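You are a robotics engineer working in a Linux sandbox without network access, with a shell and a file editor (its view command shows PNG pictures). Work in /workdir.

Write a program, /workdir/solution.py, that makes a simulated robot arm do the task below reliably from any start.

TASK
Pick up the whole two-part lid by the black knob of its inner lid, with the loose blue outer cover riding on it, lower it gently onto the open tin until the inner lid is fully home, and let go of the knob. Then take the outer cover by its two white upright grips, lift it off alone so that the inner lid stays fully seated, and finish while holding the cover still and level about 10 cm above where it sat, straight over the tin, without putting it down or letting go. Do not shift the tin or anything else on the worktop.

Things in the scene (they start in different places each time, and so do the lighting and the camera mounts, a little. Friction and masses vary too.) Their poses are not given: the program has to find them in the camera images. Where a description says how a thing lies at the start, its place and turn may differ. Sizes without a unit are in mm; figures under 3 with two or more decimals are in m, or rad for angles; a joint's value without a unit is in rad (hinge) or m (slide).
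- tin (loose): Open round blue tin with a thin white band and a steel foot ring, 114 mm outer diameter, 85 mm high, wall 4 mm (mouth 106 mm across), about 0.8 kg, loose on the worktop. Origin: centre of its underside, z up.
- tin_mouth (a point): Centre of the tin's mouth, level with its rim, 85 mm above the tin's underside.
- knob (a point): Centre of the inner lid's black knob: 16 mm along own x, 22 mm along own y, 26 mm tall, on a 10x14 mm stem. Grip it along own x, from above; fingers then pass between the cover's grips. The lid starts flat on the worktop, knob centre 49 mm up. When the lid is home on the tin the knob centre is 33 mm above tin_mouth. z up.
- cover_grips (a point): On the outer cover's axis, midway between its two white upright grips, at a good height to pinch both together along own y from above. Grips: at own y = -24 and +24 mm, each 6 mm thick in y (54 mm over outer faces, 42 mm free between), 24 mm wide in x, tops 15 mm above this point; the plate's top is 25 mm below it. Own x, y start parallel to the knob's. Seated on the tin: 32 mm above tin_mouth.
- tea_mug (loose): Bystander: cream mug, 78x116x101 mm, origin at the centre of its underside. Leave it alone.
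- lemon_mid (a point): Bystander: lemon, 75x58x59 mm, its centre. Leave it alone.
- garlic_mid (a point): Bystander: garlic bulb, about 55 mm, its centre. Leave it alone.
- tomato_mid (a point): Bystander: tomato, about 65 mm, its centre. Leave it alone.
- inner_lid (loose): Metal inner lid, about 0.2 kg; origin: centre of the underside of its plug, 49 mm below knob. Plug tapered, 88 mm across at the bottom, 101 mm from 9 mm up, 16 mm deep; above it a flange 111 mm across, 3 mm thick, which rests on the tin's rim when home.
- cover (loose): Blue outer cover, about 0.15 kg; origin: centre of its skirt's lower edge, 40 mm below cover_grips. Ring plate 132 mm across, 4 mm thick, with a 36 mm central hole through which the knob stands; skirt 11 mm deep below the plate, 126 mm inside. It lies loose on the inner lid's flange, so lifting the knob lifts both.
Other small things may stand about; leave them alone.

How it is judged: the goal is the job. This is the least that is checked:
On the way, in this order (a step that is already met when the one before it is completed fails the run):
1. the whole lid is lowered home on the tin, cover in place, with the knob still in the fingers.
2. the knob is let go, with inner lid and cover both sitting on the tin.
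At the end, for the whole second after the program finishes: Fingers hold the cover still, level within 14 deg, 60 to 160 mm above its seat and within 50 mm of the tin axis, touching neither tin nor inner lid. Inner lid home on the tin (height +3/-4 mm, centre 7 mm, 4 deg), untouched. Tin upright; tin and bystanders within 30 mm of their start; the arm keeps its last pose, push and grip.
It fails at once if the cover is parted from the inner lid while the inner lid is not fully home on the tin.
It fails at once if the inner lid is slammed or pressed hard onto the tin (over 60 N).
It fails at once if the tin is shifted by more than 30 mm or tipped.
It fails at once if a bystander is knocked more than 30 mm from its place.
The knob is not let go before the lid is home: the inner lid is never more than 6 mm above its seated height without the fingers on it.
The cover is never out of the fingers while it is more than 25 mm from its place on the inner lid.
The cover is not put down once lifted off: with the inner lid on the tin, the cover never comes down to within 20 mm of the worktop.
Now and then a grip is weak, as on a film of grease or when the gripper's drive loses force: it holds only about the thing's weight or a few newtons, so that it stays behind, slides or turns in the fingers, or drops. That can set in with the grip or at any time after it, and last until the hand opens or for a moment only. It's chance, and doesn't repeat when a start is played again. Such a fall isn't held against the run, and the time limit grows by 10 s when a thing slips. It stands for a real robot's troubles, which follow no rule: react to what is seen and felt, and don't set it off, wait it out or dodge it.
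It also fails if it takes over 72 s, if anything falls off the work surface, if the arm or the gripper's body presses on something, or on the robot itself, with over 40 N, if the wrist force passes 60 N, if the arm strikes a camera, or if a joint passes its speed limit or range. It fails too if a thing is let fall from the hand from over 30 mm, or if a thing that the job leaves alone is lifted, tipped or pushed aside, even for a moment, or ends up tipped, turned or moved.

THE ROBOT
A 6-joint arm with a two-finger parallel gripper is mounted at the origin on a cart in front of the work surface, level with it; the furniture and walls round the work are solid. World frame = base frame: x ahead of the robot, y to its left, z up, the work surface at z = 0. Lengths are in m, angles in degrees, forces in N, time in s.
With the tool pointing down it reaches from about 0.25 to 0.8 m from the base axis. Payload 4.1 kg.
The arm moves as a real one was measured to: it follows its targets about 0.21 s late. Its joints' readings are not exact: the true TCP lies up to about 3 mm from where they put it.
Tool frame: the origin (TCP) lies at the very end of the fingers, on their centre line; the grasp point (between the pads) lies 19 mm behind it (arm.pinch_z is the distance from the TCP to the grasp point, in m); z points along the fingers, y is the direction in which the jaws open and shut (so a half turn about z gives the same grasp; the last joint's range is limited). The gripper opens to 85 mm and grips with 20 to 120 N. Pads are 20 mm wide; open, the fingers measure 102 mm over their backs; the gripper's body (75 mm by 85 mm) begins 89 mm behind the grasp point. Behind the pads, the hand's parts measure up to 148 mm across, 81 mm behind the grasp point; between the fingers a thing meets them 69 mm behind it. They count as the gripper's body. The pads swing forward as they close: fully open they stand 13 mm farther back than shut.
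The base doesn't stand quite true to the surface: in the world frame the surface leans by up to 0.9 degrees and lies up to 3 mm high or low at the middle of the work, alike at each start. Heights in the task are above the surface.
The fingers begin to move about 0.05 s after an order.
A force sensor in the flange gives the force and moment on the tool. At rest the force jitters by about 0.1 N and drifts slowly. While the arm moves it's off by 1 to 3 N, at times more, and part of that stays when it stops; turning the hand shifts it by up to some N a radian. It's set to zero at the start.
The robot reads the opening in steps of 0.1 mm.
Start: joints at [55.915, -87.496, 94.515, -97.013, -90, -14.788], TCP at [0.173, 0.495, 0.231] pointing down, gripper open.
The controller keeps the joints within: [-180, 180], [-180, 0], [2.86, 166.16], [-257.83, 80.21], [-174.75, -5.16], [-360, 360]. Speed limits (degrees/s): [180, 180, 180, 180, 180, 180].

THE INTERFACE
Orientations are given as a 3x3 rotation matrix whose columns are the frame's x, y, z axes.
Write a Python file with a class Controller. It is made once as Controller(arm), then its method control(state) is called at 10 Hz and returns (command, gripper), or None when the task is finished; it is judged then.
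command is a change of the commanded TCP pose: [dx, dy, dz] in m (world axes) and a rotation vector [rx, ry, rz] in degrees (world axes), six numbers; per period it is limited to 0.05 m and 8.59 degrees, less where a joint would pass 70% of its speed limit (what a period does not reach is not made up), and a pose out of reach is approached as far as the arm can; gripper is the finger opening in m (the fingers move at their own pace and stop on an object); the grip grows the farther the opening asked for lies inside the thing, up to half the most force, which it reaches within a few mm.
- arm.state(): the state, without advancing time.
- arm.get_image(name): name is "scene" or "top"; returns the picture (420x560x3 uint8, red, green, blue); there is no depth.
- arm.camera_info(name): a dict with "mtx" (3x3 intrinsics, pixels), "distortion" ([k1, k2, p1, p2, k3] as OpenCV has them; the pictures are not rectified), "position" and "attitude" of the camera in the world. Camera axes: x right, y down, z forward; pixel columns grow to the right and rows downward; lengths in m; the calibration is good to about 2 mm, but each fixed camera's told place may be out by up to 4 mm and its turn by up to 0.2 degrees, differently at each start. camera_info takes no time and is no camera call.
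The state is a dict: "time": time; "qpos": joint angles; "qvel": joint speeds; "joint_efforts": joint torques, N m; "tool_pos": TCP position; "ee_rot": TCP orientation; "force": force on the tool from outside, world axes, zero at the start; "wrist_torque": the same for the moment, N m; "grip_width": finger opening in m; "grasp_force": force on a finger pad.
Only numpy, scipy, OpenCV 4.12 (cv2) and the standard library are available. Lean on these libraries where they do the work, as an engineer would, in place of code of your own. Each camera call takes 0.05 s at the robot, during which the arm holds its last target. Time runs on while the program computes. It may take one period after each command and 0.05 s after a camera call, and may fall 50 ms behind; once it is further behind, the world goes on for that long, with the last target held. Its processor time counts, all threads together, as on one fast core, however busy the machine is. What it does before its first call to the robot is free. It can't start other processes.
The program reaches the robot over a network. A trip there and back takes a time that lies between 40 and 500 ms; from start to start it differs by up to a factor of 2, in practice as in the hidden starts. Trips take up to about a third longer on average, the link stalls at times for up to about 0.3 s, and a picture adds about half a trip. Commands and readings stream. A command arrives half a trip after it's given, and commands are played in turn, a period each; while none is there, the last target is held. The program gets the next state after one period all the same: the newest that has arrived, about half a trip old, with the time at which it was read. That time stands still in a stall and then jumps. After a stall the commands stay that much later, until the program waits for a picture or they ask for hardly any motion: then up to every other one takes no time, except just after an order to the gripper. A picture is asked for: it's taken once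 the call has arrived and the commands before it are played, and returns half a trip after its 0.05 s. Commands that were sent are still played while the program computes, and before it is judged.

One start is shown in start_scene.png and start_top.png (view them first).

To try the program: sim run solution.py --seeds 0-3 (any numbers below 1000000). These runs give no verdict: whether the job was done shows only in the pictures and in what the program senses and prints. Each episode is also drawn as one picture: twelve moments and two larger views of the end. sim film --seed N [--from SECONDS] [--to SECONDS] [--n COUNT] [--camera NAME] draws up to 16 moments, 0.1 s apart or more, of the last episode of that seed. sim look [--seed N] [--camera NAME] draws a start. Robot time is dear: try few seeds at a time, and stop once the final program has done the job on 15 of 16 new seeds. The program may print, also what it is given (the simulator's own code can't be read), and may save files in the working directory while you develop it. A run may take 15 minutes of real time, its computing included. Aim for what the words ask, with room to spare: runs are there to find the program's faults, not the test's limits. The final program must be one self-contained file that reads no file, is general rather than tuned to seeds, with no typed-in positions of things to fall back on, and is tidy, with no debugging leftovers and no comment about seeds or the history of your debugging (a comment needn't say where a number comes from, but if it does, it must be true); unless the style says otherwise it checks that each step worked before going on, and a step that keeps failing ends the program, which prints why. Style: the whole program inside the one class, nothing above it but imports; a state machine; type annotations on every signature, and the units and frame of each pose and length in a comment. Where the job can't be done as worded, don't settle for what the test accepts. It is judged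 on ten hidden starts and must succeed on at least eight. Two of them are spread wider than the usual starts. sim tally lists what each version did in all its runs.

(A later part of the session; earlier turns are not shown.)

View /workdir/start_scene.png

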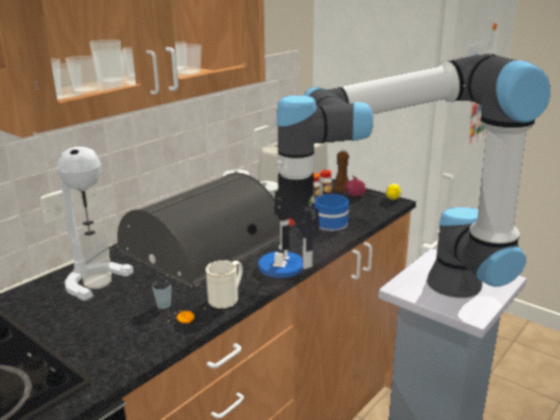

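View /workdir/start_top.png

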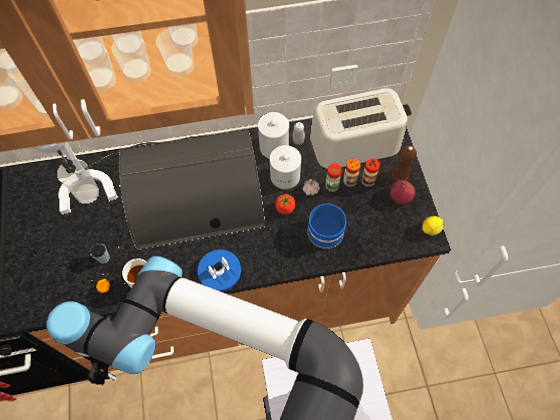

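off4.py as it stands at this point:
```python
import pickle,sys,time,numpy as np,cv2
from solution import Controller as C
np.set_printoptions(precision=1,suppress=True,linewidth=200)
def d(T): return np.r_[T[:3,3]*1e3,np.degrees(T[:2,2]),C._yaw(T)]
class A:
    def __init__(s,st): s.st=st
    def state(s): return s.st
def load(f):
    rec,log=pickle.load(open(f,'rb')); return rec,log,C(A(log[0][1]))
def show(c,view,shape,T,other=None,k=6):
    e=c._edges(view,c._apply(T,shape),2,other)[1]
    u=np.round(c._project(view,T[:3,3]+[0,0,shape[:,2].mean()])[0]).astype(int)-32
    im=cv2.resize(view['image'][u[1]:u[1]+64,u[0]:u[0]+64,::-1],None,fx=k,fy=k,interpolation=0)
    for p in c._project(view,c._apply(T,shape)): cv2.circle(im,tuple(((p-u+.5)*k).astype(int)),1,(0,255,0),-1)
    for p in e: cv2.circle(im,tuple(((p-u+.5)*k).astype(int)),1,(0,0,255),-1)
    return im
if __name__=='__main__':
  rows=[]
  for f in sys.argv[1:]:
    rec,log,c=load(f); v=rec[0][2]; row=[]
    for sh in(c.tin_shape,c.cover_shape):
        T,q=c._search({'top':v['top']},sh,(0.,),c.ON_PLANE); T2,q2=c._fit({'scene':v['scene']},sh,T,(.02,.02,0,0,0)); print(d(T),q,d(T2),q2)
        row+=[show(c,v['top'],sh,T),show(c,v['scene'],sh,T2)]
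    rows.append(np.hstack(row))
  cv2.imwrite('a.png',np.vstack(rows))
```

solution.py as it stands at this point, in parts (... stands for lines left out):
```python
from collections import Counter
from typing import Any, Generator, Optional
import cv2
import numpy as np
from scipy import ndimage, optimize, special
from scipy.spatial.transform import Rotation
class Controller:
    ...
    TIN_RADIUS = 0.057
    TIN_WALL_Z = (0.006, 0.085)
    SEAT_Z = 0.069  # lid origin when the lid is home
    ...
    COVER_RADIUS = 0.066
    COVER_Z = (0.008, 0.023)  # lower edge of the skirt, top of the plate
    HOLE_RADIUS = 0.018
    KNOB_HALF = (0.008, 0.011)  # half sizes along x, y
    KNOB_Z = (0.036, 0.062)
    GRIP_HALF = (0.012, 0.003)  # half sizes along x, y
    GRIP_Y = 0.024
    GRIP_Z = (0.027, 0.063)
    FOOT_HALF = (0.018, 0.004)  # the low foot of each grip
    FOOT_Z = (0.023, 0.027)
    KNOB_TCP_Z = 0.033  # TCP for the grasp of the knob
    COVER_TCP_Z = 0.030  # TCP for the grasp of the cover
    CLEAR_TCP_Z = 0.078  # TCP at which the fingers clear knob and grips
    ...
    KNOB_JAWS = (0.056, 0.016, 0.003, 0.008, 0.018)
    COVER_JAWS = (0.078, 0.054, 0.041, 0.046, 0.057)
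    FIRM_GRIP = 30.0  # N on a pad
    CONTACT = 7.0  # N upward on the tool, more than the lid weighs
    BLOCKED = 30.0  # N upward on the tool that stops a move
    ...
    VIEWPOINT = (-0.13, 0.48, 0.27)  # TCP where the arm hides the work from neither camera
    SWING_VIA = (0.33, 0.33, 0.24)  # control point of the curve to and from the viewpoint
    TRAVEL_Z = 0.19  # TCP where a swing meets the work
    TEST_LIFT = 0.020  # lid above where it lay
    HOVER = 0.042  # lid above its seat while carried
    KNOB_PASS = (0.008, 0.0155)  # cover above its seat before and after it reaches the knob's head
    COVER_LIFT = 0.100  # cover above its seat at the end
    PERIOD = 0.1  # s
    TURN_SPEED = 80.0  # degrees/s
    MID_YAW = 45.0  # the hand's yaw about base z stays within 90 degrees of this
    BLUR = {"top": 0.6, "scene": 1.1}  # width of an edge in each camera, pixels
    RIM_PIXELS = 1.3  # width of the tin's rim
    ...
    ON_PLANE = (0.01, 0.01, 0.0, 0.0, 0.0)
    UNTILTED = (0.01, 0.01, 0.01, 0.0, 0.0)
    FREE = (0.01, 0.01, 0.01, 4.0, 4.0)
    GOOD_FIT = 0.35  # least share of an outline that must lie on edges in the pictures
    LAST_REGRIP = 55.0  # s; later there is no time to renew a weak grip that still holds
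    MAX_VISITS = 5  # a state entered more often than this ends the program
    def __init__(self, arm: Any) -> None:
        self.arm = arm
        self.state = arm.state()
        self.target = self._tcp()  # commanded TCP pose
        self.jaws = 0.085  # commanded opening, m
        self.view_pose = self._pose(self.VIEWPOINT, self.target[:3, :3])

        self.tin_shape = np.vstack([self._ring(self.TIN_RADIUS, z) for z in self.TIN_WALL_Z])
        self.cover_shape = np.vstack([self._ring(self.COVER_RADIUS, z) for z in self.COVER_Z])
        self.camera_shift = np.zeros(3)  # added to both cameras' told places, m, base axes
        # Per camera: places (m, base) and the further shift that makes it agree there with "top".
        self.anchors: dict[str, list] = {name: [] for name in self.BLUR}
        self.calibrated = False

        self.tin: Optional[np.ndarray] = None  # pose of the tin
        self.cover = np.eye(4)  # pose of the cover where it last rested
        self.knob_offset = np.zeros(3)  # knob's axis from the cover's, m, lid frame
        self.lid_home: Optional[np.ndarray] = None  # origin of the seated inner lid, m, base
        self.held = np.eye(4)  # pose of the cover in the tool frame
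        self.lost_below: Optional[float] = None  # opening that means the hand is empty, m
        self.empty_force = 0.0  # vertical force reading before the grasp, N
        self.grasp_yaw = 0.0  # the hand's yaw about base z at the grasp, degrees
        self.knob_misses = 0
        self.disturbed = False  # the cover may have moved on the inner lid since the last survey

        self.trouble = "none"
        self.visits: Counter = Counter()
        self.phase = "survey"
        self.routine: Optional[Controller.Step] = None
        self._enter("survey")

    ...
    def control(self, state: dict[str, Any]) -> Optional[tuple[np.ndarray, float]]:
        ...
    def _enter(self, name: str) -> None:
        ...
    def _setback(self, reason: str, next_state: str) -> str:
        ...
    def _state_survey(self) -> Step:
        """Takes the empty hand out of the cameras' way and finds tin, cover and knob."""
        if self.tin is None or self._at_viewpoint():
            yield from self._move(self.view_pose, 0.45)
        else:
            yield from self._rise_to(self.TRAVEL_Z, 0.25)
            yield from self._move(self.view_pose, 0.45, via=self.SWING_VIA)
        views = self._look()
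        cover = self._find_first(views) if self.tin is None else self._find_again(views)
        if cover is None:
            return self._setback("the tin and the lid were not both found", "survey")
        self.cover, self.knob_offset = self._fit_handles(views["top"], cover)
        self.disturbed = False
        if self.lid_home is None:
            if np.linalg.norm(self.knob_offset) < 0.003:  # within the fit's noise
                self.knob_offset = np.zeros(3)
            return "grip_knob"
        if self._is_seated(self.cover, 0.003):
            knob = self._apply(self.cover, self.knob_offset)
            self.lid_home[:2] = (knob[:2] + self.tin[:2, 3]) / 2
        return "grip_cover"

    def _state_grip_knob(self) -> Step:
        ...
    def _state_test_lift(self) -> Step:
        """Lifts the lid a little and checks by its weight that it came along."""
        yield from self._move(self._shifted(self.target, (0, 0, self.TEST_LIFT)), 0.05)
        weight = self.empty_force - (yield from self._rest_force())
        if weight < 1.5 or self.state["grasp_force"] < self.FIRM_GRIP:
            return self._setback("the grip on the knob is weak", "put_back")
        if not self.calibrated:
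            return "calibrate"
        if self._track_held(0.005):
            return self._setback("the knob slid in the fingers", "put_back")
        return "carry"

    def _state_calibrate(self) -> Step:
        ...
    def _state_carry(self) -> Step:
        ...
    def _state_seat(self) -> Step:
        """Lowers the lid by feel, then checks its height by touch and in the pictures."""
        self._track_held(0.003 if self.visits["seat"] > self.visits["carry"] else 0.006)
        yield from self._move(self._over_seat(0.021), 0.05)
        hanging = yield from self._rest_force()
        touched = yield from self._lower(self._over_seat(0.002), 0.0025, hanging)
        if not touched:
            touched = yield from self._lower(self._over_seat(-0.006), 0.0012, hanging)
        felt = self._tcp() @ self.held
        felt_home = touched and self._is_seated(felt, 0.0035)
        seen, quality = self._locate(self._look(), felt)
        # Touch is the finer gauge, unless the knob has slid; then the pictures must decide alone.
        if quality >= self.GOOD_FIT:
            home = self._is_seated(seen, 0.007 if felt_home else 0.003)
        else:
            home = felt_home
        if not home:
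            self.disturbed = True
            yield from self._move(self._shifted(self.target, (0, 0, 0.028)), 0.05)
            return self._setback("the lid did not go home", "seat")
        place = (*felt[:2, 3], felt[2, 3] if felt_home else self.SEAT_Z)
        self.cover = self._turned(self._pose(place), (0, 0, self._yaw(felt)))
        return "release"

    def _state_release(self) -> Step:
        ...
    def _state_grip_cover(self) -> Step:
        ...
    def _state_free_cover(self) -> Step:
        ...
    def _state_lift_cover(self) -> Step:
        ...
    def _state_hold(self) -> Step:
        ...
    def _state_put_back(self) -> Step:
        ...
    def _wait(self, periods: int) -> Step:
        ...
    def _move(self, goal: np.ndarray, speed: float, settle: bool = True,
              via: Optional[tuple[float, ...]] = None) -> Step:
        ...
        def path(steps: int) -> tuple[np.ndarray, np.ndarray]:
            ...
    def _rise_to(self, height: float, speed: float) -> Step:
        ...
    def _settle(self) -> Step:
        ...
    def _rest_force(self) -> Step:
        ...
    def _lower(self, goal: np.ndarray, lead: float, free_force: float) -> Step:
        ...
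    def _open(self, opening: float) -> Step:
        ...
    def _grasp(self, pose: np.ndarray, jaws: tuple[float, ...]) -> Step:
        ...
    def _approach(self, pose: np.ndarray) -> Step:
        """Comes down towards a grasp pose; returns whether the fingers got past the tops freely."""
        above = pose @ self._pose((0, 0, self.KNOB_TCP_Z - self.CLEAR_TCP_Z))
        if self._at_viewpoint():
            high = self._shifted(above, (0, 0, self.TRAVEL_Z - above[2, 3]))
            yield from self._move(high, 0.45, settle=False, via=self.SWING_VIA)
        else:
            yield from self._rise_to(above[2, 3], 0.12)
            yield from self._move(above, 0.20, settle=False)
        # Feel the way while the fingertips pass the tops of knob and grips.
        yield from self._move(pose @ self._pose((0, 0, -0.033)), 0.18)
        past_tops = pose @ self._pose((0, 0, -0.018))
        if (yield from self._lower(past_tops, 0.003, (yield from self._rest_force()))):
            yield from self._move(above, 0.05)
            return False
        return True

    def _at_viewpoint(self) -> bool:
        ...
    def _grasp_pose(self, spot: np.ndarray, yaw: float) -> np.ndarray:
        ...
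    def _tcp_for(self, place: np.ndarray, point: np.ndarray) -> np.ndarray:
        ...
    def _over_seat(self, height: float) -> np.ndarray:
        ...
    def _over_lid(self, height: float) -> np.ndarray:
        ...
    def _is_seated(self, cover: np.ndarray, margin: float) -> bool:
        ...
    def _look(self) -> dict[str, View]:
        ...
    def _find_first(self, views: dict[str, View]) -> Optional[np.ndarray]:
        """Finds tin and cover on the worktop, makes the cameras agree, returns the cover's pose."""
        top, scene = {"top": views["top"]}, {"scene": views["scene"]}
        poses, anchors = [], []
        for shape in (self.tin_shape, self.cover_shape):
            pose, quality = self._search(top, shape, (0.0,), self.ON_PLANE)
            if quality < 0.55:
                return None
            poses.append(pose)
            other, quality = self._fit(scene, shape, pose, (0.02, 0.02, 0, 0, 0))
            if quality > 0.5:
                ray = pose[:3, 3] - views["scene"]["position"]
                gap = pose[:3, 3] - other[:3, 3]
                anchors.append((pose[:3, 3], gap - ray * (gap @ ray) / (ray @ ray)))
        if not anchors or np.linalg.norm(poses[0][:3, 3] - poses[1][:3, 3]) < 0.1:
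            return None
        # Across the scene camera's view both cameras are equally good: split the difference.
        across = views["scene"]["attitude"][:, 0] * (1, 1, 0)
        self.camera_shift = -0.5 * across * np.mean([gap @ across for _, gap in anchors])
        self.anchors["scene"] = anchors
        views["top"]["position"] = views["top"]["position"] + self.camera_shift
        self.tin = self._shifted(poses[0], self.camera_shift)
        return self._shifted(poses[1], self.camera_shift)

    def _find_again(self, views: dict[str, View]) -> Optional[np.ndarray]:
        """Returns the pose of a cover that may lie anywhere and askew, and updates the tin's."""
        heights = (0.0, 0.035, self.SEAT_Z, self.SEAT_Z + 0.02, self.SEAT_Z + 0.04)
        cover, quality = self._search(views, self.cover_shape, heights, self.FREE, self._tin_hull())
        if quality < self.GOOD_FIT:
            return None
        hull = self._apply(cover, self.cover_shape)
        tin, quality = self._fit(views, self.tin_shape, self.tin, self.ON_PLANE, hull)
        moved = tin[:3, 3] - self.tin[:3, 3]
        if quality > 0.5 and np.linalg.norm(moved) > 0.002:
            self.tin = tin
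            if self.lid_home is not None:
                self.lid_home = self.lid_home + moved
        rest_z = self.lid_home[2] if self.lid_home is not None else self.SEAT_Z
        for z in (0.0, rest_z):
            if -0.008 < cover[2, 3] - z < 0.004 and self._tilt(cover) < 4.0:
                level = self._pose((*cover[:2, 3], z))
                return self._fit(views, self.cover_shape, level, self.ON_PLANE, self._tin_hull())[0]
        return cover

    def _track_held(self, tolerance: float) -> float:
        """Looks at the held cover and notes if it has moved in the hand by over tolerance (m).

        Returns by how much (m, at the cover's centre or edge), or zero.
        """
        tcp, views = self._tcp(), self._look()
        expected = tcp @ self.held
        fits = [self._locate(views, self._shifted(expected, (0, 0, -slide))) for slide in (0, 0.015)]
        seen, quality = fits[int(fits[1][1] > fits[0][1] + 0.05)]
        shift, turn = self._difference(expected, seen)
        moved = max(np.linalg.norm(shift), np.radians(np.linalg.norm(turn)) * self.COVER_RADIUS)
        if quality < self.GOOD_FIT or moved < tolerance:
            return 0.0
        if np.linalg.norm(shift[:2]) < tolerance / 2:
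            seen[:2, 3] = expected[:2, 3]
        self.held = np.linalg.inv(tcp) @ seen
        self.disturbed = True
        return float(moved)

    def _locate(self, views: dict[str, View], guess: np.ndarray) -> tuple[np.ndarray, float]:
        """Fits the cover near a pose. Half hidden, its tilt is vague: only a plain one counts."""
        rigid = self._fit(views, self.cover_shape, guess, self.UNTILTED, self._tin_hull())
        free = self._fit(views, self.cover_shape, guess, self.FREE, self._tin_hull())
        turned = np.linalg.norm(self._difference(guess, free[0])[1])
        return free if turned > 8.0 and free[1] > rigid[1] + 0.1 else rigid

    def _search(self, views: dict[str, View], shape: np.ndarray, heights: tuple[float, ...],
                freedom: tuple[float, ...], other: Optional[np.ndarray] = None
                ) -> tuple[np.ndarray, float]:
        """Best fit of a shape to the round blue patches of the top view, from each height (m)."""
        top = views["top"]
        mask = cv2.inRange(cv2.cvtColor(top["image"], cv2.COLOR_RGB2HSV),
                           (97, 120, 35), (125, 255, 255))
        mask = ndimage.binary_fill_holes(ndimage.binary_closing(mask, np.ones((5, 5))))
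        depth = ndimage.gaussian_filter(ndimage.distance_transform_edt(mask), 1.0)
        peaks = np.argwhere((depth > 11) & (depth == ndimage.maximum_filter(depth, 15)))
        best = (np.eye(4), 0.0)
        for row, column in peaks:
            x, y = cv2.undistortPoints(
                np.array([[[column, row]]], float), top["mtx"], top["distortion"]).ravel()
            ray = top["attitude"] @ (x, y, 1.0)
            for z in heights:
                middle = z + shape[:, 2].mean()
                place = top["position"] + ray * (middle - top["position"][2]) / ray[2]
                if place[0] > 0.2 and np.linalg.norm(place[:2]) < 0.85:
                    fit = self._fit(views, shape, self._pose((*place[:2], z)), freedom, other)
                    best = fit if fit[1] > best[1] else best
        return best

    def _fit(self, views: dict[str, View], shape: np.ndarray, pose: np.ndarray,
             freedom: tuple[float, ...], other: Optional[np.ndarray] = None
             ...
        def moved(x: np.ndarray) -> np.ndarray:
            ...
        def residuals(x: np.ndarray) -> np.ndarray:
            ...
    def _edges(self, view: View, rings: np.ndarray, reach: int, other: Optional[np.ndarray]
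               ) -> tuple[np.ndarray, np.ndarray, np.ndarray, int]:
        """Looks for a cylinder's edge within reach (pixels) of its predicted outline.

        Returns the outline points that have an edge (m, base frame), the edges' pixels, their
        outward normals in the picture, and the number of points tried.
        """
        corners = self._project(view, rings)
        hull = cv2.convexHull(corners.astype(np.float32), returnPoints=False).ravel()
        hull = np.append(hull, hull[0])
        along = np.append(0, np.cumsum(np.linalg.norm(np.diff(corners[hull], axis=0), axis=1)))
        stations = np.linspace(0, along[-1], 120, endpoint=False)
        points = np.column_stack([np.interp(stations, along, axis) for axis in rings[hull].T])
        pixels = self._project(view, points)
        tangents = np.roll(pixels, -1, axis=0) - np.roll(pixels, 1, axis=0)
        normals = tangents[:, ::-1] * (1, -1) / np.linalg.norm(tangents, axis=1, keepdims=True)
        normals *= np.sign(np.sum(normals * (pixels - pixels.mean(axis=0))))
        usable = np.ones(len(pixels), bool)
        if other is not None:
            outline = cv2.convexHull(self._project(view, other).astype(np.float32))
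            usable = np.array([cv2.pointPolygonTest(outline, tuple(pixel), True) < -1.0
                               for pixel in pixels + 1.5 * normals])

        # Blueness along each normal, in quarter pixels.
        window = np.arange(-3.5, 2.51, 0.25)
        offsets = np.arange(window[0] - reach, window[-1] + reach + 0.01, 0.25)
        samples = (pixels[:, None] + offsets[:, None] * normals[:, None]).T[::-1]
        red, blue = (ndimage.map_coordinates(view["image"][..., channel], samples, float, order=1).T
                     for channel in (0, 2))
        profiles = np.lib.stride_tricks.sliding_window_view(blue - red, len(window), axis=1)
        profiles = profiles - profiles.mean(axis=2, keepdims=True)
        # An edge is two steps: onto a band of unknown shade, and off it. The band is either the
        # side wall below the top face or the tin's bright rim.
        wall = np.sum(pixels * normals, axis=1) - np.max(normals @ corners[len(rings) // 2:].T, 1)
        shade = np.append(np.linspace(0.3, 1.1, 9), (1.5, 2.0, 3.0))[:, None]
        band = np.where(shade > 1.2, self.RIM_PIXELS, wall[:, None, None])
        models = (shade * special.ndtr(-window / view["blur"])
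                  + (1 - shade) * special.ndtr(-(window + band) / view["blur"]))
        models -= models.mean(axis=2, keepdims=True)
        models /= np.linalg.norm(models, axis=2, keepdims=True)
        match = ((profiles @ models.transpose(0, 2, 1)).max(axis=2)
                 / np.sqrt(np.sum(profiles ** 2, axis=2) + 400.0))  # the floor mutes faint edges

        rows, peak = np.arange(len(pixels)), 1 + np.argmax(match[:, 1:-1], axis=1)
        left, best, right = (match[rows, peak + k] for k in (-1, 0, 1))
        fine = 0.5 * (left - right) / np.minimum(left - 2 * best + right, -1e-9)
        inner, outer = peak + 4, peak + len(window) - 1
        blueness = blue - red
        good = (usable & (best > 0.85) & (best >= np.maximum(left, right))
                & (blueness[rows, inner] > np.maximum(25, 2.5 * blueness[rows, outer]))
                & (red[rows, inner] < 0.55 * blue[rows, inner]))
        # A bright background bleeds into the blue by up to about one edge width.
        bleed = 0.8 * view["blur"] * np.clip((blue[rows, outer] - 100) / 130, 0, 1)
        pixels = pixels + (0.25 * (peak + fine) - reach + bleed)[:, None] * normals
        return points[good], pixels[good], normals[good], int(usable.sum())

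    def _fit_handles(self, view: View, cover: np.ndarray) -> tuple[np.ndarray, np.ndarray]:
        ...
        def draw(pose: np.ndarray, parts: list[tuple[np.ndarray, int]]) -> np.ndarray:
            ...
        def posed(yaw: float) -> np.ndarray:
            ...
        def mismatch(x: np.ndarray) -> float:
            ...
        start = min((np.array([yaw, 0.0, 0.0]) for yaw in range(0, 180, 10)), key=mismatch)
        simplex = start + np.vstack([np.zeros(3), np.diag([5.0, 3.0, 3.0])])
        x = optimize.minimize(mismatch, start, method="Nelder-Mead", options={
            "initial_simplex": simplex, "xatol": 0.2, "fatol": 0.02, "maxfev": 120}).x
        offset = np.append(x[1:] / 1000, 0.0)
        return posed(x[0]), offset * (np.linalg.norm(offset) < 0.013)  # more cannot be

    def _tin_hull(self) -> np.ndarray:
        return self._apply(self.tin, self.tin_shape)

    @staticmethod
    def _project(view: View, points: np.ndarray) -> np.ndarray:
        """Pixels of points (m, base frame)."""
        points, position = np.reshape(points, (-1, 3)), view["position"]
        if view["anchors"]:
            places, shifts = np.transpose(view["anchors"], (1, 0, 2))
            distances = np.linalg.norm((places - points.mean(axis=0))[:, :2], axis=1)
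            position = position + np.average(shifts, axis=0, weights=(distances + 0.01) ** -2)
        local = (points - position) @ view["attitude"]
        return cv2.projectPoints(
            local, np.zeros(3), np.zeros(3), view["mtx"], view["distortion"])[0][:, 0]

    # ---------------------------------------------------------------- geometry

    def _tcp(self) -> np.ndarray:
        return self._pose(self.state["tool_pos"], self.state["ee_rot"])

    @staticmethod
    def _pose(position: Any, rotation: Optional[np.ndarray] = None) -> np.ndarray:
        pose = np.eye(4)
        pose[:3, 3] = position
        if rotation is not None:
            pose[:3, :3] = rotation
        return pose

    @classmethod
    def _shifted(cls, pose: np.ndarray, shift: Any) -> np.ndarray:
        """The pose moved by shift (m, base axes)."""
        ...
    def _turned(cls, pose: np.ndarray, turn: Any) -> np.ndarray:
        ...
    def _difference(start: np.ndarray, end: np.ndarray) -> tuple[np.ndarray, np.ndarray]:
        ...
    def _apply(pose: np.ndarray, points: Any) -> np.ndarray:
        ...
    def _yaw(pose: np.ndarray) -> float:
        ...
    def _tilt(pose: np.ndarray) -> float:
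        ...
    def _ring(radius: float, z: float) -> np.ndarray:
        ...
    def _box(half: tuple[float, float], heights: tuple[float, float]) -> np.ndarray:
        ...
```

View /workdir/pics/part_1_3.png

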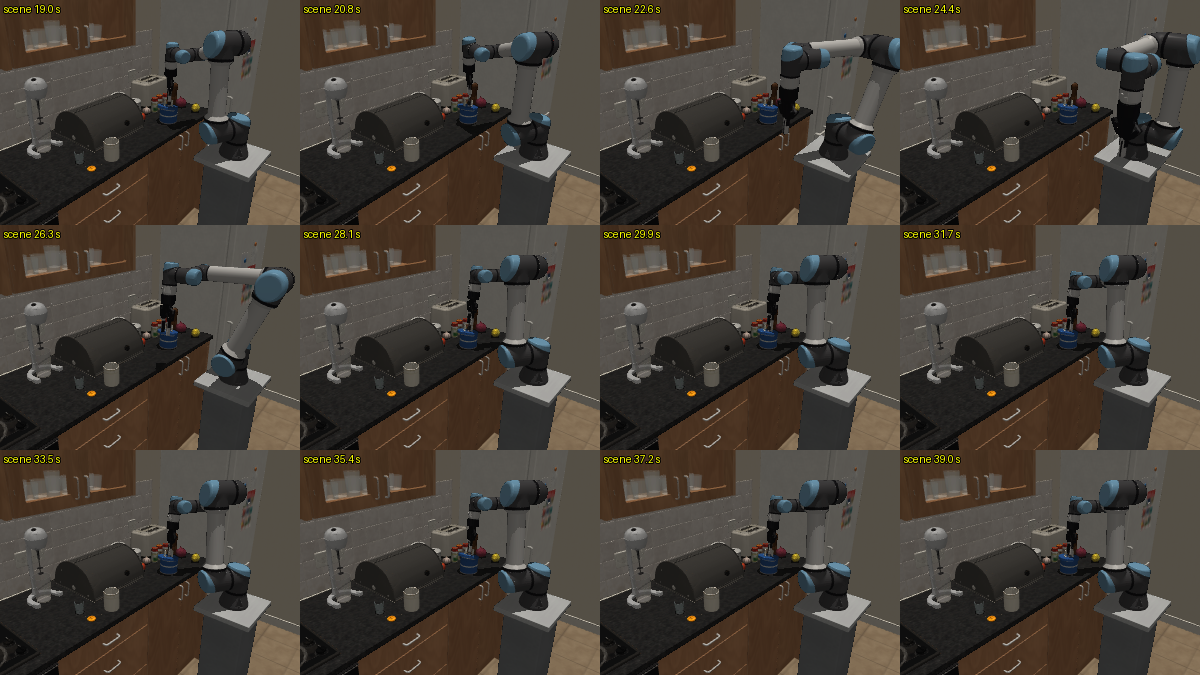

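```bash
cd /workdir; python - <<'E'
s=open('solution.py').read()
def rep(a,b):
    global s
    assert s.count(a)==1,a
    s=s.replace(a,b)
def between(a,b,new):
    global s
    i=s.index(a); j=s.index(b,i); s=s[:i]+new+s[j:]
rep('''        if self._track_held(0.005):
''','''        # A lid taken from askew on the tin settles as it is lifted, and has no good place there.
        if self._track_held(0.006) and self.cover[2, 3] < self.TEST_LIFT:
''')
rep('''        yield from self._move(self._over_seat(0.021), 0.05)
''','''        # No lower without feeling: from here the fingers would clear a lid that fell home.
        yield from self._move(self._over_seat(0.031), 0.05)
''')
rep('''        touched = yield from self._lower(self._over_seat(0.002), 0.0025, hanging)
        if not touched:
            touched = yield from self._lower(self._over_seat(-0.006), 0.0012, hanging)
''','''        for height, lead in ((0.003, 0.003), (-0.006, 0.0012)):  # m
            touched = yield from self._lower(self._over_seat(height), lead, hanging)
            if touched:
                break
''')
rep("self._shifted(self.target, (0, 0, 0.028))","self._shifted(self.target, (0, 0, 0.031))")
between("        yield from self._move(pose @ self._pose((0, 0, -0.033)), 0.18)","            yield from self._move(above, 0.05)",'''        yield from self._move(pose @ self._pose((0, 0, -0.033)), 0.18, settle=False)
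        if (yield from self._lower(pose @ self._pose((0, 0, -0.018)), 0.003, self.empty_force)):
''')
rep('''        views = self._look()
        cover = self._find_first''','''        self.empty_force = self.state["force"][2]
        views = self._look()
        cover = self._find_first''')
rep("vertical force reading before the grasp, N","vertical force reading with the hand empty, N")
between("        poses, anchors = [], []","        # Across the scene camera's view",'''        shapes = (self.tin_shape, self.cover_shape)
        poses, qualities = zip(*(self._search(top, shape, (0.0,), self.ON_PLANE) for shape in shapes))
        if min(qualities) < 0.45 or np.linalg.norm(poses[0][:3, 3] - poses[1][:3, 3]) < 0.1:
            return None
        anchors = []
        for k, pose in enumerate(poses):
            other = self._apply(poses[1 - k], shapes[1 - k])
            seen, quality = self._fit(scene, shapes[k], pose, (0.02, 0.02, 0, 0, 0), other)
            if quality > 0.45:
                ray = pose[:3, 3] - views["scene"]["position"]
                gap = pose[:3, 3] - seen[:3, 3]
                anchors.append((pose[:3, 3], gap - ray * (gap @ ray) / (ray @ ray)))
        if not anchors:
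            return None
''')
between("        hull = self._apply(cover, self.cover_shape)","    def _track_held",'''        hull = self._apply(cover, self.cover_shape)
        tin, tin_quality = self._fit(views, self.tin_shape, self.tin, self.ON_PLANE, hull)
        moved = tin[:3, 3] - self.tin[:3, 3]
        if tin_quality > 0.5 and np.linalg.norm(moved) > 0.001:
            self.tin = tin
            if self.lid_home is not None:
                self.lid_home = self.lid_home + moved
        # Prefer a cover lying flat on the worktop or on the tin if that fits about as well.
        for z in (0.0, self.SEAT_Z):
            if abs(cover[2, 3] - z) < 0.010 and self._tilt(cover) < 8.0:
                level, level_quality = self._fit(views, self.cover_shape, self._pose(
                    (*cover[:2, 3], z)), self.ON_PLANE, self._tin_hull())
                if level_quality > quality - 0.12:
                    return level
        return cover

''')
open('solution.py','w').write(s)
E
cat > off7.py <<'E'
from off4 import *
import glob,copy
for f in sorted(glob.glob('data/r*')):
    rec,log,c=load(f); base=None; out=[]
    for g in ((1,1,1),(.45,.45,.45),(1.4,1.4,1.4),(1.15,1,.8),(.85,1,1.2),(1.5,1.45,1.2)):
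        c=C(A(log[0][1])); v=copy.deepcopy(rec[0][2])
        for k in v: v[k]['image']=(v[k]['image']*g+np.random.randn(420,560,3)*3).clip(0,255).astype(np.uint8); v[k]['anchors']=[]
        cv=c._find_first(v)
        if cv is None: out.append('FAIL'); continue
        cv,k=c._fit_handles(v['top'],cv); r=np.r_[d(cv)[[0,1,5]],d(c.tin)[:2]]
        if base is None: base=r
        out.append('%s k%.1f a%d'%(r-base,np.linalg.norm(k)*1e3,len(c.anchors['scene'])))
    print(f,*out,sep='\n   ')
E
python off7.py
(cat solution.py wrap.txt; echo "INJECT={133073:('carry',2.7,9,.03),148780:('seat',0.1,3,.03)}") > dev.py; sim run dev.py --seeds 3,6
```

```text
data/r131616.pkl
   [0. 0. 0. 0. 0.] k0.8 a2
   [-0.  -0.2 -0.5 -0.1  0. ] k1.7 a2
   FAIL
   [-0.2  0.2 -0.7  0.3 -0. ] k0.6 a2
   [ 0.9 -0.7 -1.  -0.4  0.1] k2.6 a2
   FAIL
data/r133073.pkl
   [0. 0. 0. 0. 0.] k1.3 a2
   [-0.1 -0.1  0.   0.1 -0. ] k1.4 a2
   [ 0.6 -0.1  0.3 -0.1 -0.1] k2.0 a2
   [-0.2 -0.   0.8  0.3 -0.2] k0.9 a2
   [ 0.3 -0.1  0.8 -0.4  0. ] k1.4 a2
   [ 0.1 -0.   0.4  0.3 -0.1] k1.4 a2
data/r148493.pkl
   [0. 0. 0. 0. 0.] k0.3 a2
   [ 0.1  0.1 -0.8  0.2  0.1] k0.5 a2
   [ 0.3  0.   0.1  0.  -0.1] k0.4 a2
   [-0.2 -0.1 -0.2  0.3 -0.4] k0.6 a1
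   [ 0.4  0.1 -0.5 -0.6  0.4] k0.6 a2
   [-0.1 -0.  -0.3  0.2 -0.2] k0.6 a2
data/r148780.pkl
   [0. 0. 0. 0. 0.] k1.2 a2
   FAIL
   [ 0.8 -0.   0.5  0.   0. ] k1.2 a2
   FAIL
   [ 0.4 -0.   0.8 -0.5  0.3] k1.2 a2
   FAIL
data/r157437.pkl
   [0. 0. 0. 0. 0.] k1.3 a2
   FAIL
   [ 0.6 -0.4 -0.9  0.1  0.2] k1.8 a2
   [-0.3  0.3  0.2  0.3  0.1] k0.8 a2
   [ 0.3 -0.9 -0.9 -1.  -0.4] k1.4 a1
   FAIL
seed 3: ran (64.44 s, 1.22 s of it while the program computed)
  peaks (forces smoothed over 0.04 s; joint_speed as a share of its limit): {'wrist_N': 14.38, 'joint_speed': 0.43}
  printed:
    >survey 0.0 w85.4 g0 
    >grip_knob 1.7 w85.0 g0 (array([439. , 131. ,   0. ,   0. ,   0. , 133.7]), array([ 510. , -118.3]), array([0., 0., 0.]))
    >test_lift 10.8 w13.3 g59 
    >calibrate 12.3 w13.2 g59 
           [ 0.8 -1.4 -0.7] 0.62 | [ 0.8 -1.8 -0.2 -0.1  1.1] 0.63 | [ 1.  -2.4 -0.8] 0.65 | [ 1.2 -2.9 -0.4 -0.6  1.1] 0.68
    >carry 15.0 w13.2 g59 (array([-0.1, -0.8, 33. ]), array([0.4, 2.8, 0. ]), np.float64(4.1))
    INJECT carry 2.7
    >seat 18.6 w30.0 g0 
    19.3 s: the load slipped out of the fingers; next: survey
           [0. 0. 0.] 0.00 | [0. 0. 0. 0. 0.] 0.00 | [-1.5 13.7 -1.7] 0.33 | [ -3.   18.6  -9.2   3.3 -11.1] 0.53
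    >survey 19.3 w3.4 g0 
    >grip_knob 23.1 w3.0 g0 (array([506.4, -98. ,  86.2,   2.9, -11.4, 144.4]), array([ 508.9, -116.7]), array([-1.5,  8. ,  0. ]))
    >test_lift 32.0 w13.3 g57 
           [ -0.   -5.  -18.8] 0.46 | [ -2.9  -2.  -12.3  -0.6  -5.7] 0.73 | [-0.  -5.  -3.8] 0.46 | [-2.8 -2.1  2.6 -0.5 -5.8] 0.74
    >carry 33.4 w12.3 g59 (array([ 1.6,  4.4, 50.4]), array([0.4, 2.8, 0. ]), np.float64(3.7))
    >seat 35.0 w12.3 g59 
    42.0 s: the lid did not go home; next: seat
           [-0.1 -1.   1.3] 0.40 | [-3.3  2.6  6.1 -0.6 -5.8] 0.55 | [-0.1 -1.  16.3] 0.40 | [-3.3  2.6 21.1 -0.6 -5.8] 0.56 | [-2.6  0.2  4.1] 0.45 | [-4.9  3.   9.2  0.8 -5.8] 0.53
    >seat 42.0 w12.3 g59 
    48.9 s: the lid did not go home; next: seat
           [-0.4 -0.8  1. ] 0.39 | [-3.9  2.8  6.8 -0.7 -6.1] 0.55 | [-0.4 -0.8 16. ] 0.39 | [-4.   2.8 21.9 -0.8 -6.1] 0.56 | [-3.9 -0.   0.6] 0.39 | [-6.7  3.6  7.5 -0.4 -6.9] 0.53
    >seat 48.9 w12.2 g58 
    55.4 s: the lid did not go home; next: seat
           [-3.2 -0.5  0.6] 0.40 | [-5.5  2.6  6.4 -1.7 -5.7] 0.50 | [-3.2 -0.5 15.6] 0.40 | [-5.5  2.6 21.4 -1.7 -5.7] 0.50 | [-0.1  0.1  2.5] 0.38 | [-3.3  3.3  8.4  0.3 -6.7] 0.53
    >seat 55.4 w12.2 g58 
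    63.1 s: the lid did not go home; next: seat
           [-0.   0.1  0.1] 0.41 | [-2.3  3.1  5.7 -1.3 -5.8] 0.54 | [ 0.   0.1 15.1] 0.41 | [-2.3  3.1 20.7 -1.3 -5.8] 0.54 | [-0.9  0.4  0. ] 0.37 | [-3.7  4.   6.9 -0.9 -6.5] 0.53
    >seat 63.1 w12.2 g58 
    Giving up at 63.1 s: the lid did not go home.
    file 133073
seed 6: ran (57.11 s, 0.92 s of it while the program computed)
  peaks (forces smoothed over 0.04 s; joint_speed as a share of its limit): {'wrist_N': 12.11, 'joint_speed': 0.54}
  printed:
    >survey 0.0 w85.4 g0 
    >grip_knob 1.7 w85.0 g0 (array([495.8, 163.6,   0. ,   0. ,   0. , 154.9]), array([546.4, -86.8]), array([0., 0., 0.]))
    >test_lift 10.8 w13.2 g59 
    >calibrate 12.2 w13.2 g59 
           [ 0.5 -0.8 -0.8] 0.65 | [ 0.4 -0.9 -0.6  0.   0.6] 0.65 | [ 2.2  3.2 -0.7] 0.67 | [ 2.2  3.1 -0.7 -0.1  0.1] 0.67
    >carry 14.9 w13.2 g59 (array([-2.1, -2.1, 33. ]), array([-1.6,  0.1,  0. ]), np.float64(4.1))
    >seat 18.6 w13.2 g59 
    INJECT seat 0.1
    19.7 s: the load slipped out of the fingers; next: survey
           [ 0.8 -0.9  0.3] 0.49 | [ 0.5 -1.  -0.1  1.5  0.3] 0.51 | [ 0.8 -0.9 15.3] 0.49 | [ 0.5 -0.9 14.9  1.5  0. ] 0.52
    >survey 19.7 w3.9 g3 
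    >grip_knob 23.7 w3.0 g0 (array([546.2, -89.4,  69. ,   0. ,   0. , 155. ]), array([545.5, -88.9]), array([0., 0., 0.]))
    >test_lift 32.9 w13.2 g59 
           [-0.  -0.2 -0.9] 0.48 | [-0.7  0.5  1.   1.8 -2.5] 0.49 | [ 0.  -0.3 14. ] 0.48 | [-0.7  0.4 15.4  1.5 -1.5] 0.50
    >carry 34.4 w13.2 g59 (array([ 0.,  0., 33.]), array([-1.6,  0.1,  0. ]), np.float64(3.8))
    >seat 35.6 w13.2 g59 
           [-0.5 -0.   0.2] 0.48 | [-1.   0.2  0.2  1.7 -0.3] 0.48 | [-0.5 -0.  15.2] 0.48 | [-1.1  0.2 15.3  1.8 -0.5] 0.48 | [-0.1 -0.3 -0.5] 0.50 | [-0.7 -0.2 -0.   2.  -0.3] 0.52
    >release 41.9 w13.2 g60 (array([  0.3,  -0.1,  69.3,   0. ,   0. , 155. ]), np.float64(7.354770019859902))
           [-1.   0.3 -0. ] 0.61 | [-0.9  0.2 -0.3  1.4  0. ] 0.60
    >grip_cover 43.8 w56.0 g0 [545.8 -89.   69.3   0.    0.  155. ]
    >free_cover 50.8 w51.6 g61 
    >lift_cover 53.1 w51.5 g63 -1.8636709378143288
    >hold 54.8 w51.5 g63 
           [-0.2  0.2 -0.8] 0.62 | [-0.5  0.6 -1.2  0.6 -1.1] 0.67 | [-0.2  0.2 14.2] 0.62 | [-0.4  0.6 13.8  0.5 -1.1] 0.67
    >done 55.8 w51.5 g63 
    Done at 55.8 s: lid home, cover held above the tin.
    file 148780
seed 3 drawn, picture: /workdir/pics/film_21_3.png
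seed 6 drawn, picture: /workdir/pics/film_21_6.png
2 run
```

```bash
cd /workdir; sed -i 's/turned > 8.0 and free\[1\] > rigid\[1\] + 0.1 /turned > 4.0 and free[1] > rigid[1] + 0.12 /' solution.py; cat > off8.py <<'E'
from off4 import *
import glob,copy
for f in sorted(glob.glob('data/r*')):
    rec,log,c=load(f); print(f)
    for g in ((1,1,1),(.45,.45,.45),(1.4,1.4,1.4),(1.15,1,.8),(1.5,1.45,1.2)):
        c=C(A(log[0][1])); v=copy.deepcopy(rec[0][2])
        for k in v: v[k]['image']=(v[k]['image']*g+np.random.randn(420,560,3)*3).clip(0,255).astype(np.uint8); v[k]['anchors']=[]
        o=[]
        for sh in(c.tin_shape,c.cover_shape):
            T,q=c._search({'top':v['top']},sh,(0.,),c.ON_PLANE); o+=[q,c._fit({'scene':v['scene']},sh,T,(.02,.02,0,0,0))[1] if q else 0]
        print('  ',g,(np.array(o)*100).astype(int))
E
python off8.py
```

```text
data/r131616.pkl
   (1, 1, 1) [80 75 80 80]
   (0.45, 0.45, 0.45) [64 70 75 75]
   (1.4, 1.4, 1.4) [80 79 32 31]
   (1.15, 1, 0.8) [75 58 90 76]
   (1.5, 1.45, 1.2) [77 78 30 29]
data/r133073.pkl
   (1, 1, 1) [80 75 92 88]
   (0.45, 0.45, 0.45) [67 61 90 73]
   (1.4, 1.4, 1.4) [80 70 98 68]
   (1.15, 1, 0.8) [77 75 95 82]
   (1.5, 1.45, 1.2) [79 74 98 78]
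data/r148493.pkl
   (1, 1, 1) [84 52 91 80]
   (0.45, 0.45, 0.45) [61 49 91 74]
   (1.4, 1.4, 1.4) [84 59 86 81]
   (1.15, 1, 0.8) [80 45 95 82]
   (1.5, 1.45, 1.2) [82 47 94 80]
data/r148780.pkl
   (1, 1, 1) [71 80 78 75]
   (0.45, 0.45, 0.45) [30 62 77 66]
   (1.4, 1.4, 1.4) [74 75 82 70]
   (1.15, 1, 0.8) [35 15 88 68]
   (1.5, 1.45, 1.2) [35 21 85 75]
data/r157437.pkl
   (1, 1, 1) [78 78 75 63]
   (0.45, 0.45, 0.45) [31 55 77 68]
   (1.4, 1.4, 1.4) [77 71 79 45]
   (1.15, 1, 0.8) [73 80 87 57]
   (1.5, 1.45, 1.2) [76 78 25 34]
```

```bash
cd /workdir; python - <<'E'
s=open('solution.py').read()
i=s.index("        mask = cv2.inRange("); j=s.index("        mask = ndimage.binary_fill")
s=s[:i]+'''        mask = self._is_blue(top["image"][..., 0], top["image"][..., 2])
'''+s[j:]
i=s.index("        blueness = blue - red\n"); j=s.index("        # A bright background")
s=s[:i]+'''        blueness = blue - red
        good = (usable & (best > 0.85) & (best >= np.maximum(left, right))
                & self._is_blue(red[rows, inner], blue[rows, inner])
                & (blueness[rows, inner] > 2.5 * blueness[rows, outer]))
'''+s[j:]
s=s.replace('''    def _tin_hull(''','''    @staticmethod
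    def _is_blue(red: np.ndarray, blue: np.ndarray) -> np.ndarray:
        """The deep blue of tin and cover, lit or shaded; not the pale blue of the arm's caps."""
        return (blue > red + 16.0) & (red < 0.58 * blue)

    def _tin_hull(''')
open('solution.py','w').write(s)
E
python off8.py; python off7.py | grep -c FAIL; (cat solution.py wrap.txt; echo "INJECT=[]") > dev.py; sim run dev.py --seeds 7-10
```

```text
data/r131616.pkl
   (1, 1, 1) [79 75 78 80]
   (0.45, 0.45, 0.45) [80 77 76 68]
   (1.4, 1.4, 1.4) [80 79 92 67]
   (1.15, 1, 0.8) [76 68 88 75]
   (1.5, 1.45, 1.2) [78 78 83 78]
data/r133073.pkl
   (1, 1, 1) [79 71 90 88]
   (0.45, 0.45, 0.45) [80 54 91 71]
   (1.4, 1.4, 1.4) [80 68 96 66]
   (1.15, 1, 0.8) [77 73 97 74]
   (1.5, 1.45, 1.2) [79 74 97 74]
data/r148493.pkl
   (1, 1, 1) [84 53 91 82]
   (0.45, 0.45, 0.45) [81 50 87 79]
   (1.4, 1.4, 1.4) [84 59 87 82]
   (1.15, 1, 0.8) [80 43 93 80]
   (1.5, 1.45, 1.2) [80 50 90 82]
data/r148780.pkl
   (1, 1, 1) [78 77 79 77]
   (0.45, 0.45, 0.45) [50 69 75 69]
   (1.4, 1.4, 1.4) [78 77 83 72]
   (1.15, 1, 0.8) [34 23 87 71]
   (1.5, 1.45, 1.2) [35 20 83 75]
data/r157437.pkl
   (1, 1, 1) [79 77 76 62]
   (0.45, 0.45, 0.45) [70 69 78 63]
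   (1.4, 1.4, 1.4) [77 69 77 44]
   (1.15, 1, 0.8) [73 77 87 62]
   (1.5, 1.45, 1.2) [75 79 87 56]
2
seed 7: ran (41.13 s, 0.51 s of it while the program computed)
  peaks (forces smoothed over 0.04 s; joint_speed as a share of its limit): {'wrist_N': 10.65, 'joint_speed': 0.43}
  printed:
    >survey 0.0 w85.4 g0 
    >grip_knob 1.7 w85.0 g0 (array([449.1, 182.8,   0. ,   0. ,   0. ,  94.7]), array([ 545.3, -137.5]), array([0., 0., 0.]))
    >test_lift 10.9 w13.3 g59 
    >calibrate 12.5 w13.2 g59 
           [-0.1 -0.2 -0.8] 0.62 | [-0.1 -0.4 -0.7  0.2  0.5] 0.63 | [ 0.4 -0.8 -1.2] 0.63 | [ 0.3 -1.2 -0.5 -0.   1.3] 0.67
    >carry 15.1 w13.2 g59 (array([-0.6, -0.2, 33. ]), array([-2.7, -2.2,  0. ]), np.float64(4.2))
    >seat 19.1 w13.2 g59 
           [ 1.3 -0.4  0.6] 0.57 | [ 1.  -0.3  0.9  1.9 -0.8] 0.61 | [ 1.3 -0.4 15.6] 0.57 | [ 0.9 -0.3 15.9  1.9 -0.8] 0.61 | [ 1.1 -0.2  1.1] 0.57 | [ 0.6  0.3  3.1  2.  -2.6] 0.59
    >release 25.8 w13.2 g60 (array([ 0.4, -0.2, 68.4,  0. ,  0. , 94.7]), np.float64(7.144800367500904))
           [0.4 0.  1. ] 0.62 | [ 0.   0.5  2.4  1.7 -1.4] 0.62
    >grip_cover 27.6 w56.0 g0 [ 545.7 -137.8   68.4    0.     0.    94.7]
    >free_cover 34.8 w51.6 g61 
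    >lift_cover 37.1 w51.5 g63 -1.9661250271541864
    >hold 38.8 w51.5 g63 
           [ 1.2 -0.4  0.9] 0.69 | [ 0.8 -0.1  0.8  0.6 -0.5] 0.73 | [ 1.1 -0.3 16. ] 0.69 | [ 0.9 -0.1 15.7  0.6 -0.6] 0.74
    >done 39.8 w51.5 g63 
    Done at 39.8 s: lid home, cover held above the tin.
    file 131590
seed 8: ran (41.49 s, 0.4 s of it while the program computed)
  peaks (forces smoothed over 0.04 s; joint_speed as a share of its limit): {'wrist_N': 11.25, 'joint_speed': 0.47}
  printed:
    >survey 0.0 w85.4 g0 
    >grip_knob 1.7 w85.0 g0 (array([ 509.6, -122.7,    0. ,    0. ,    0. ,  120.6]), array([457.4, 254.2]), array([0., 0., 0.]))
    >test_lift 11.3 w13.2 g59 
    >calibrate 12.9 w13.2 g59 
           [ 0.5  0.1 -1.2] 0.67 | [ 0.5 -0.1 -0.9 -0.1  0.6] 0.67 | [ 1.   0.1 -1.3] 0.68 | [ 1.4 -0.4 -0.9 -0.8  1. ] 0.70
    >carry 15.5 w13.2 g59 (array([-0.5, -0. , 33. ]), array([1.6, 0.4, 0. ]), np.float64(3.5))
    >seat 19.7 w13.2 g59 
           [ 1.  -0.5 -2.9] 0.42 | [ 0.4 -0.2 -1.8  1.8 -1.3] 0.45 | [ 1.  -0.5 12.1] 0.42 | [ 0.4 -0.1 13.2  1.8 -1.3] 0.47 | [ 0.9 -0.7 -3. ] 0.42 | [ 0.   0.  -1.   1.9 -2.1] 0.48
    >release 25.9 w13.2 g60 (array([  0.4,   0.2,  69.8,   0. ,   0. , 120.6]), np.float64(7.208875950771601))
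           [ 0.8 -0.5 -2.9] 0.49 | [-0.   0.1 -0.6  2.1 -2.3] 0.55
    >grip_cover 27.8 w56.0 g0 [457.8 253.3  69.8   0.    0.  120.6]
    >free_cover 35.1 w51.6 g61 
    >lift_cover 37.4 w51.5 g63 -1.9151339716597575
    >hold 39.1 w51.5 g63 
           [ 0.7 -0.8 -2.2] 0.47 | [ 0.6 -0.5 -3.2  1.4 -0.8] 0.55 | [ 0.7 -0.8 12.8] 0.47 | [ 0.5 -0.5 11.8  1.4 -0.8] 0.55
    >done 40.1 w51.5 g63 
    Done at 40.1 s: lid home, cover held above the tin.
    file 158654
seed 9: ran (43.65 s, 0.56 s of it while the program computed)
  peaks (forces smoothed over 0.04 s; joint_speed as a share of its limit): {'wrist_N': 11.76, 'joint_speed': 0.43}
  printed:
    >survey 0.0 w85.4 g0 
    >grip_knob 1.7 w85.0 g0 (array([489.6,  37.1,   0. ,   0. ,   0. ,  57. ]), array([ 457.9, -280.9]), array([0., 0., 0.]))
    >test_lift 11.0 w13.2 g59 
    >calibrate 12.4 w13.2 g59 
           [ 1.6  0.5 -0.8] 0.72 | [ 1.8  0.3 -0.5 -0.7  0.7] 0.72 | [ 2.3 -3.2 -1.3] 0.65 | [ 2.6 -3.6 -0.4 -1.2  1.1] 0.68
    >carry 15.0 w13.2 g59 (array([-2.7, -0. , 33. ]), array([-5.3, -1.1,  0. ]), np.float64(4.6))
    >seat 18.9 w13.2 g59 
           [ 1.5 -1.8 -1.3] 0.50 | [ 0.8 -0.9  0.6  1.6 -2.1] 0.57 | [ 1.  -1.3 13.9] 0.50 | [ 0.8 -1.  15.6  1.7 -2.1] 0.58 | [ 1.6 -1.8 -3. ] 0.54 | [ 1.4 -1.2 -2.   0.5 -1.9] 0.50
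    >release 25.6 w13.2 g60 (array([ 0.2, -0.3, 70.1,  0. ,  0. , 57. ]), np.float64(6.810272638538835))
           [ 0.4 -0.9 -2.4] 0.62 | [ 0.3 -0.3 -1.2  0.7 -3.2] 0.62
    >grip_cover 27.4 w56.0 g0 [ 455.  -280.7   70.1    0.     0.    57. ]
    35.2 s: the grip feels weak; closing again
    >free_cover 36.9 w51.6 g61 
    >lift_cover 39.4 w51.5 g63 -2.4029471525972994
    >hold 41.2 w51.5 g63 
           [ 0.6 -1.  -0.3] 0.57 | [ 0.4 -0.6 -0.7  0.7 -0.9] 0.57 | [ 0.6 -0.9 14.8] 0.56 | [-0.  -0.4 14.4  0.7 -0.9] 0.58
    >done 42.3 w51.5 g63 
    Done at 42.3 s: lid home, cover held above the tin.
    file 161154
seed 10: ran (42.11 s, 0.54 s of it while the program computed)
  peaks (forces smoothed over 0.04 s; joint_speed as a share of its limit): {'wrist_N': 14.33, 'joint_speed': 0.47}
  printed:
    >survey 0.0 w85.4 g0 
    >grip_knob 1.7 w85.0 g0 (array([ 503. , -240. ,    0. ,    0. ,    0. ,   91.7]), array([459.2, 135. ]), array([0., 0., 0.]))
    >test_lift 11.8 w13.2 g59 
    >calibrate 13.2 w13.2 g59 
           [ 0.6  1.8 -0.7] 0.67 | [ 0.7  1.5 -0.5 -0.2  0.8] 0.67 | [-1.1  4.1 -1.2] 0.64 | [-0.5  3.5 -0.5 -1.   1.2] 0.69
    >carry 15.9 w13.2 g59 (array([ 2.2,  0.4, 33. ]), array([ 1.4, -3.1,  0. ]), np.float64(4.1))
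    >seat 20.0 w13.2 g59 
           [ 0.3 -1.4 -1.4] 0.46 | [-0.2 -1.2 -0.9  1.5 -0.7] 0.49 | [ 0.4 -1.4 13.7] 0.47 | [-0.2 -1.2 14.1  1.5 -0.7] 0.49 | [ 0.4 -1.3 -1.2] 0.48 | [ 0.3 -1.4 -1.1  0.7  0.4] 0.47
    >release 26.4 w13.2 g60 (array([ 0.5,  0. , 69.6,  0. ,  0. , 91.7]), np.float64(7.958031356288517))
           [-0.  -1.1 -1.2] 0.54 | [-0.1 -1.2 -1.1  0.9  0.4] 0.56
    >grip_cover 28.2 w56.0 g0 [461.8 132.5  69.6   0.    0.   91.7]
    >free_cover 35.4 w51.6 g60 
    >lift_cover 37.9 w51.5 g63 -1.8170707372036436
    >hold 39.7 w51.5 g63 
           [ 1.1 -1.7 -1.4] 0.58 | [ 0.6 -1.6 -1.8  1.2 -0.2] 0.62 | [ 1.1 -1.7 13.6] 0.58 | [ 0.6 -1.6 13.2  1.2 -0.2] 0.62
    >done 40.8 w51.5 g63 
    Done at 40.8 s: lid home, cover held above the tin.
    file 144937
seed 7 drawn, picture: /workdir/pics/film_25_7.png
seed 8 drawn, picture: /workdir/pics/film_25_8.png
seed 9 drawn, picture: /workdir/pics/film_25_9.png
seed 10 drawn, picture: /workdir/pics/film_25_10.png
4 run
```

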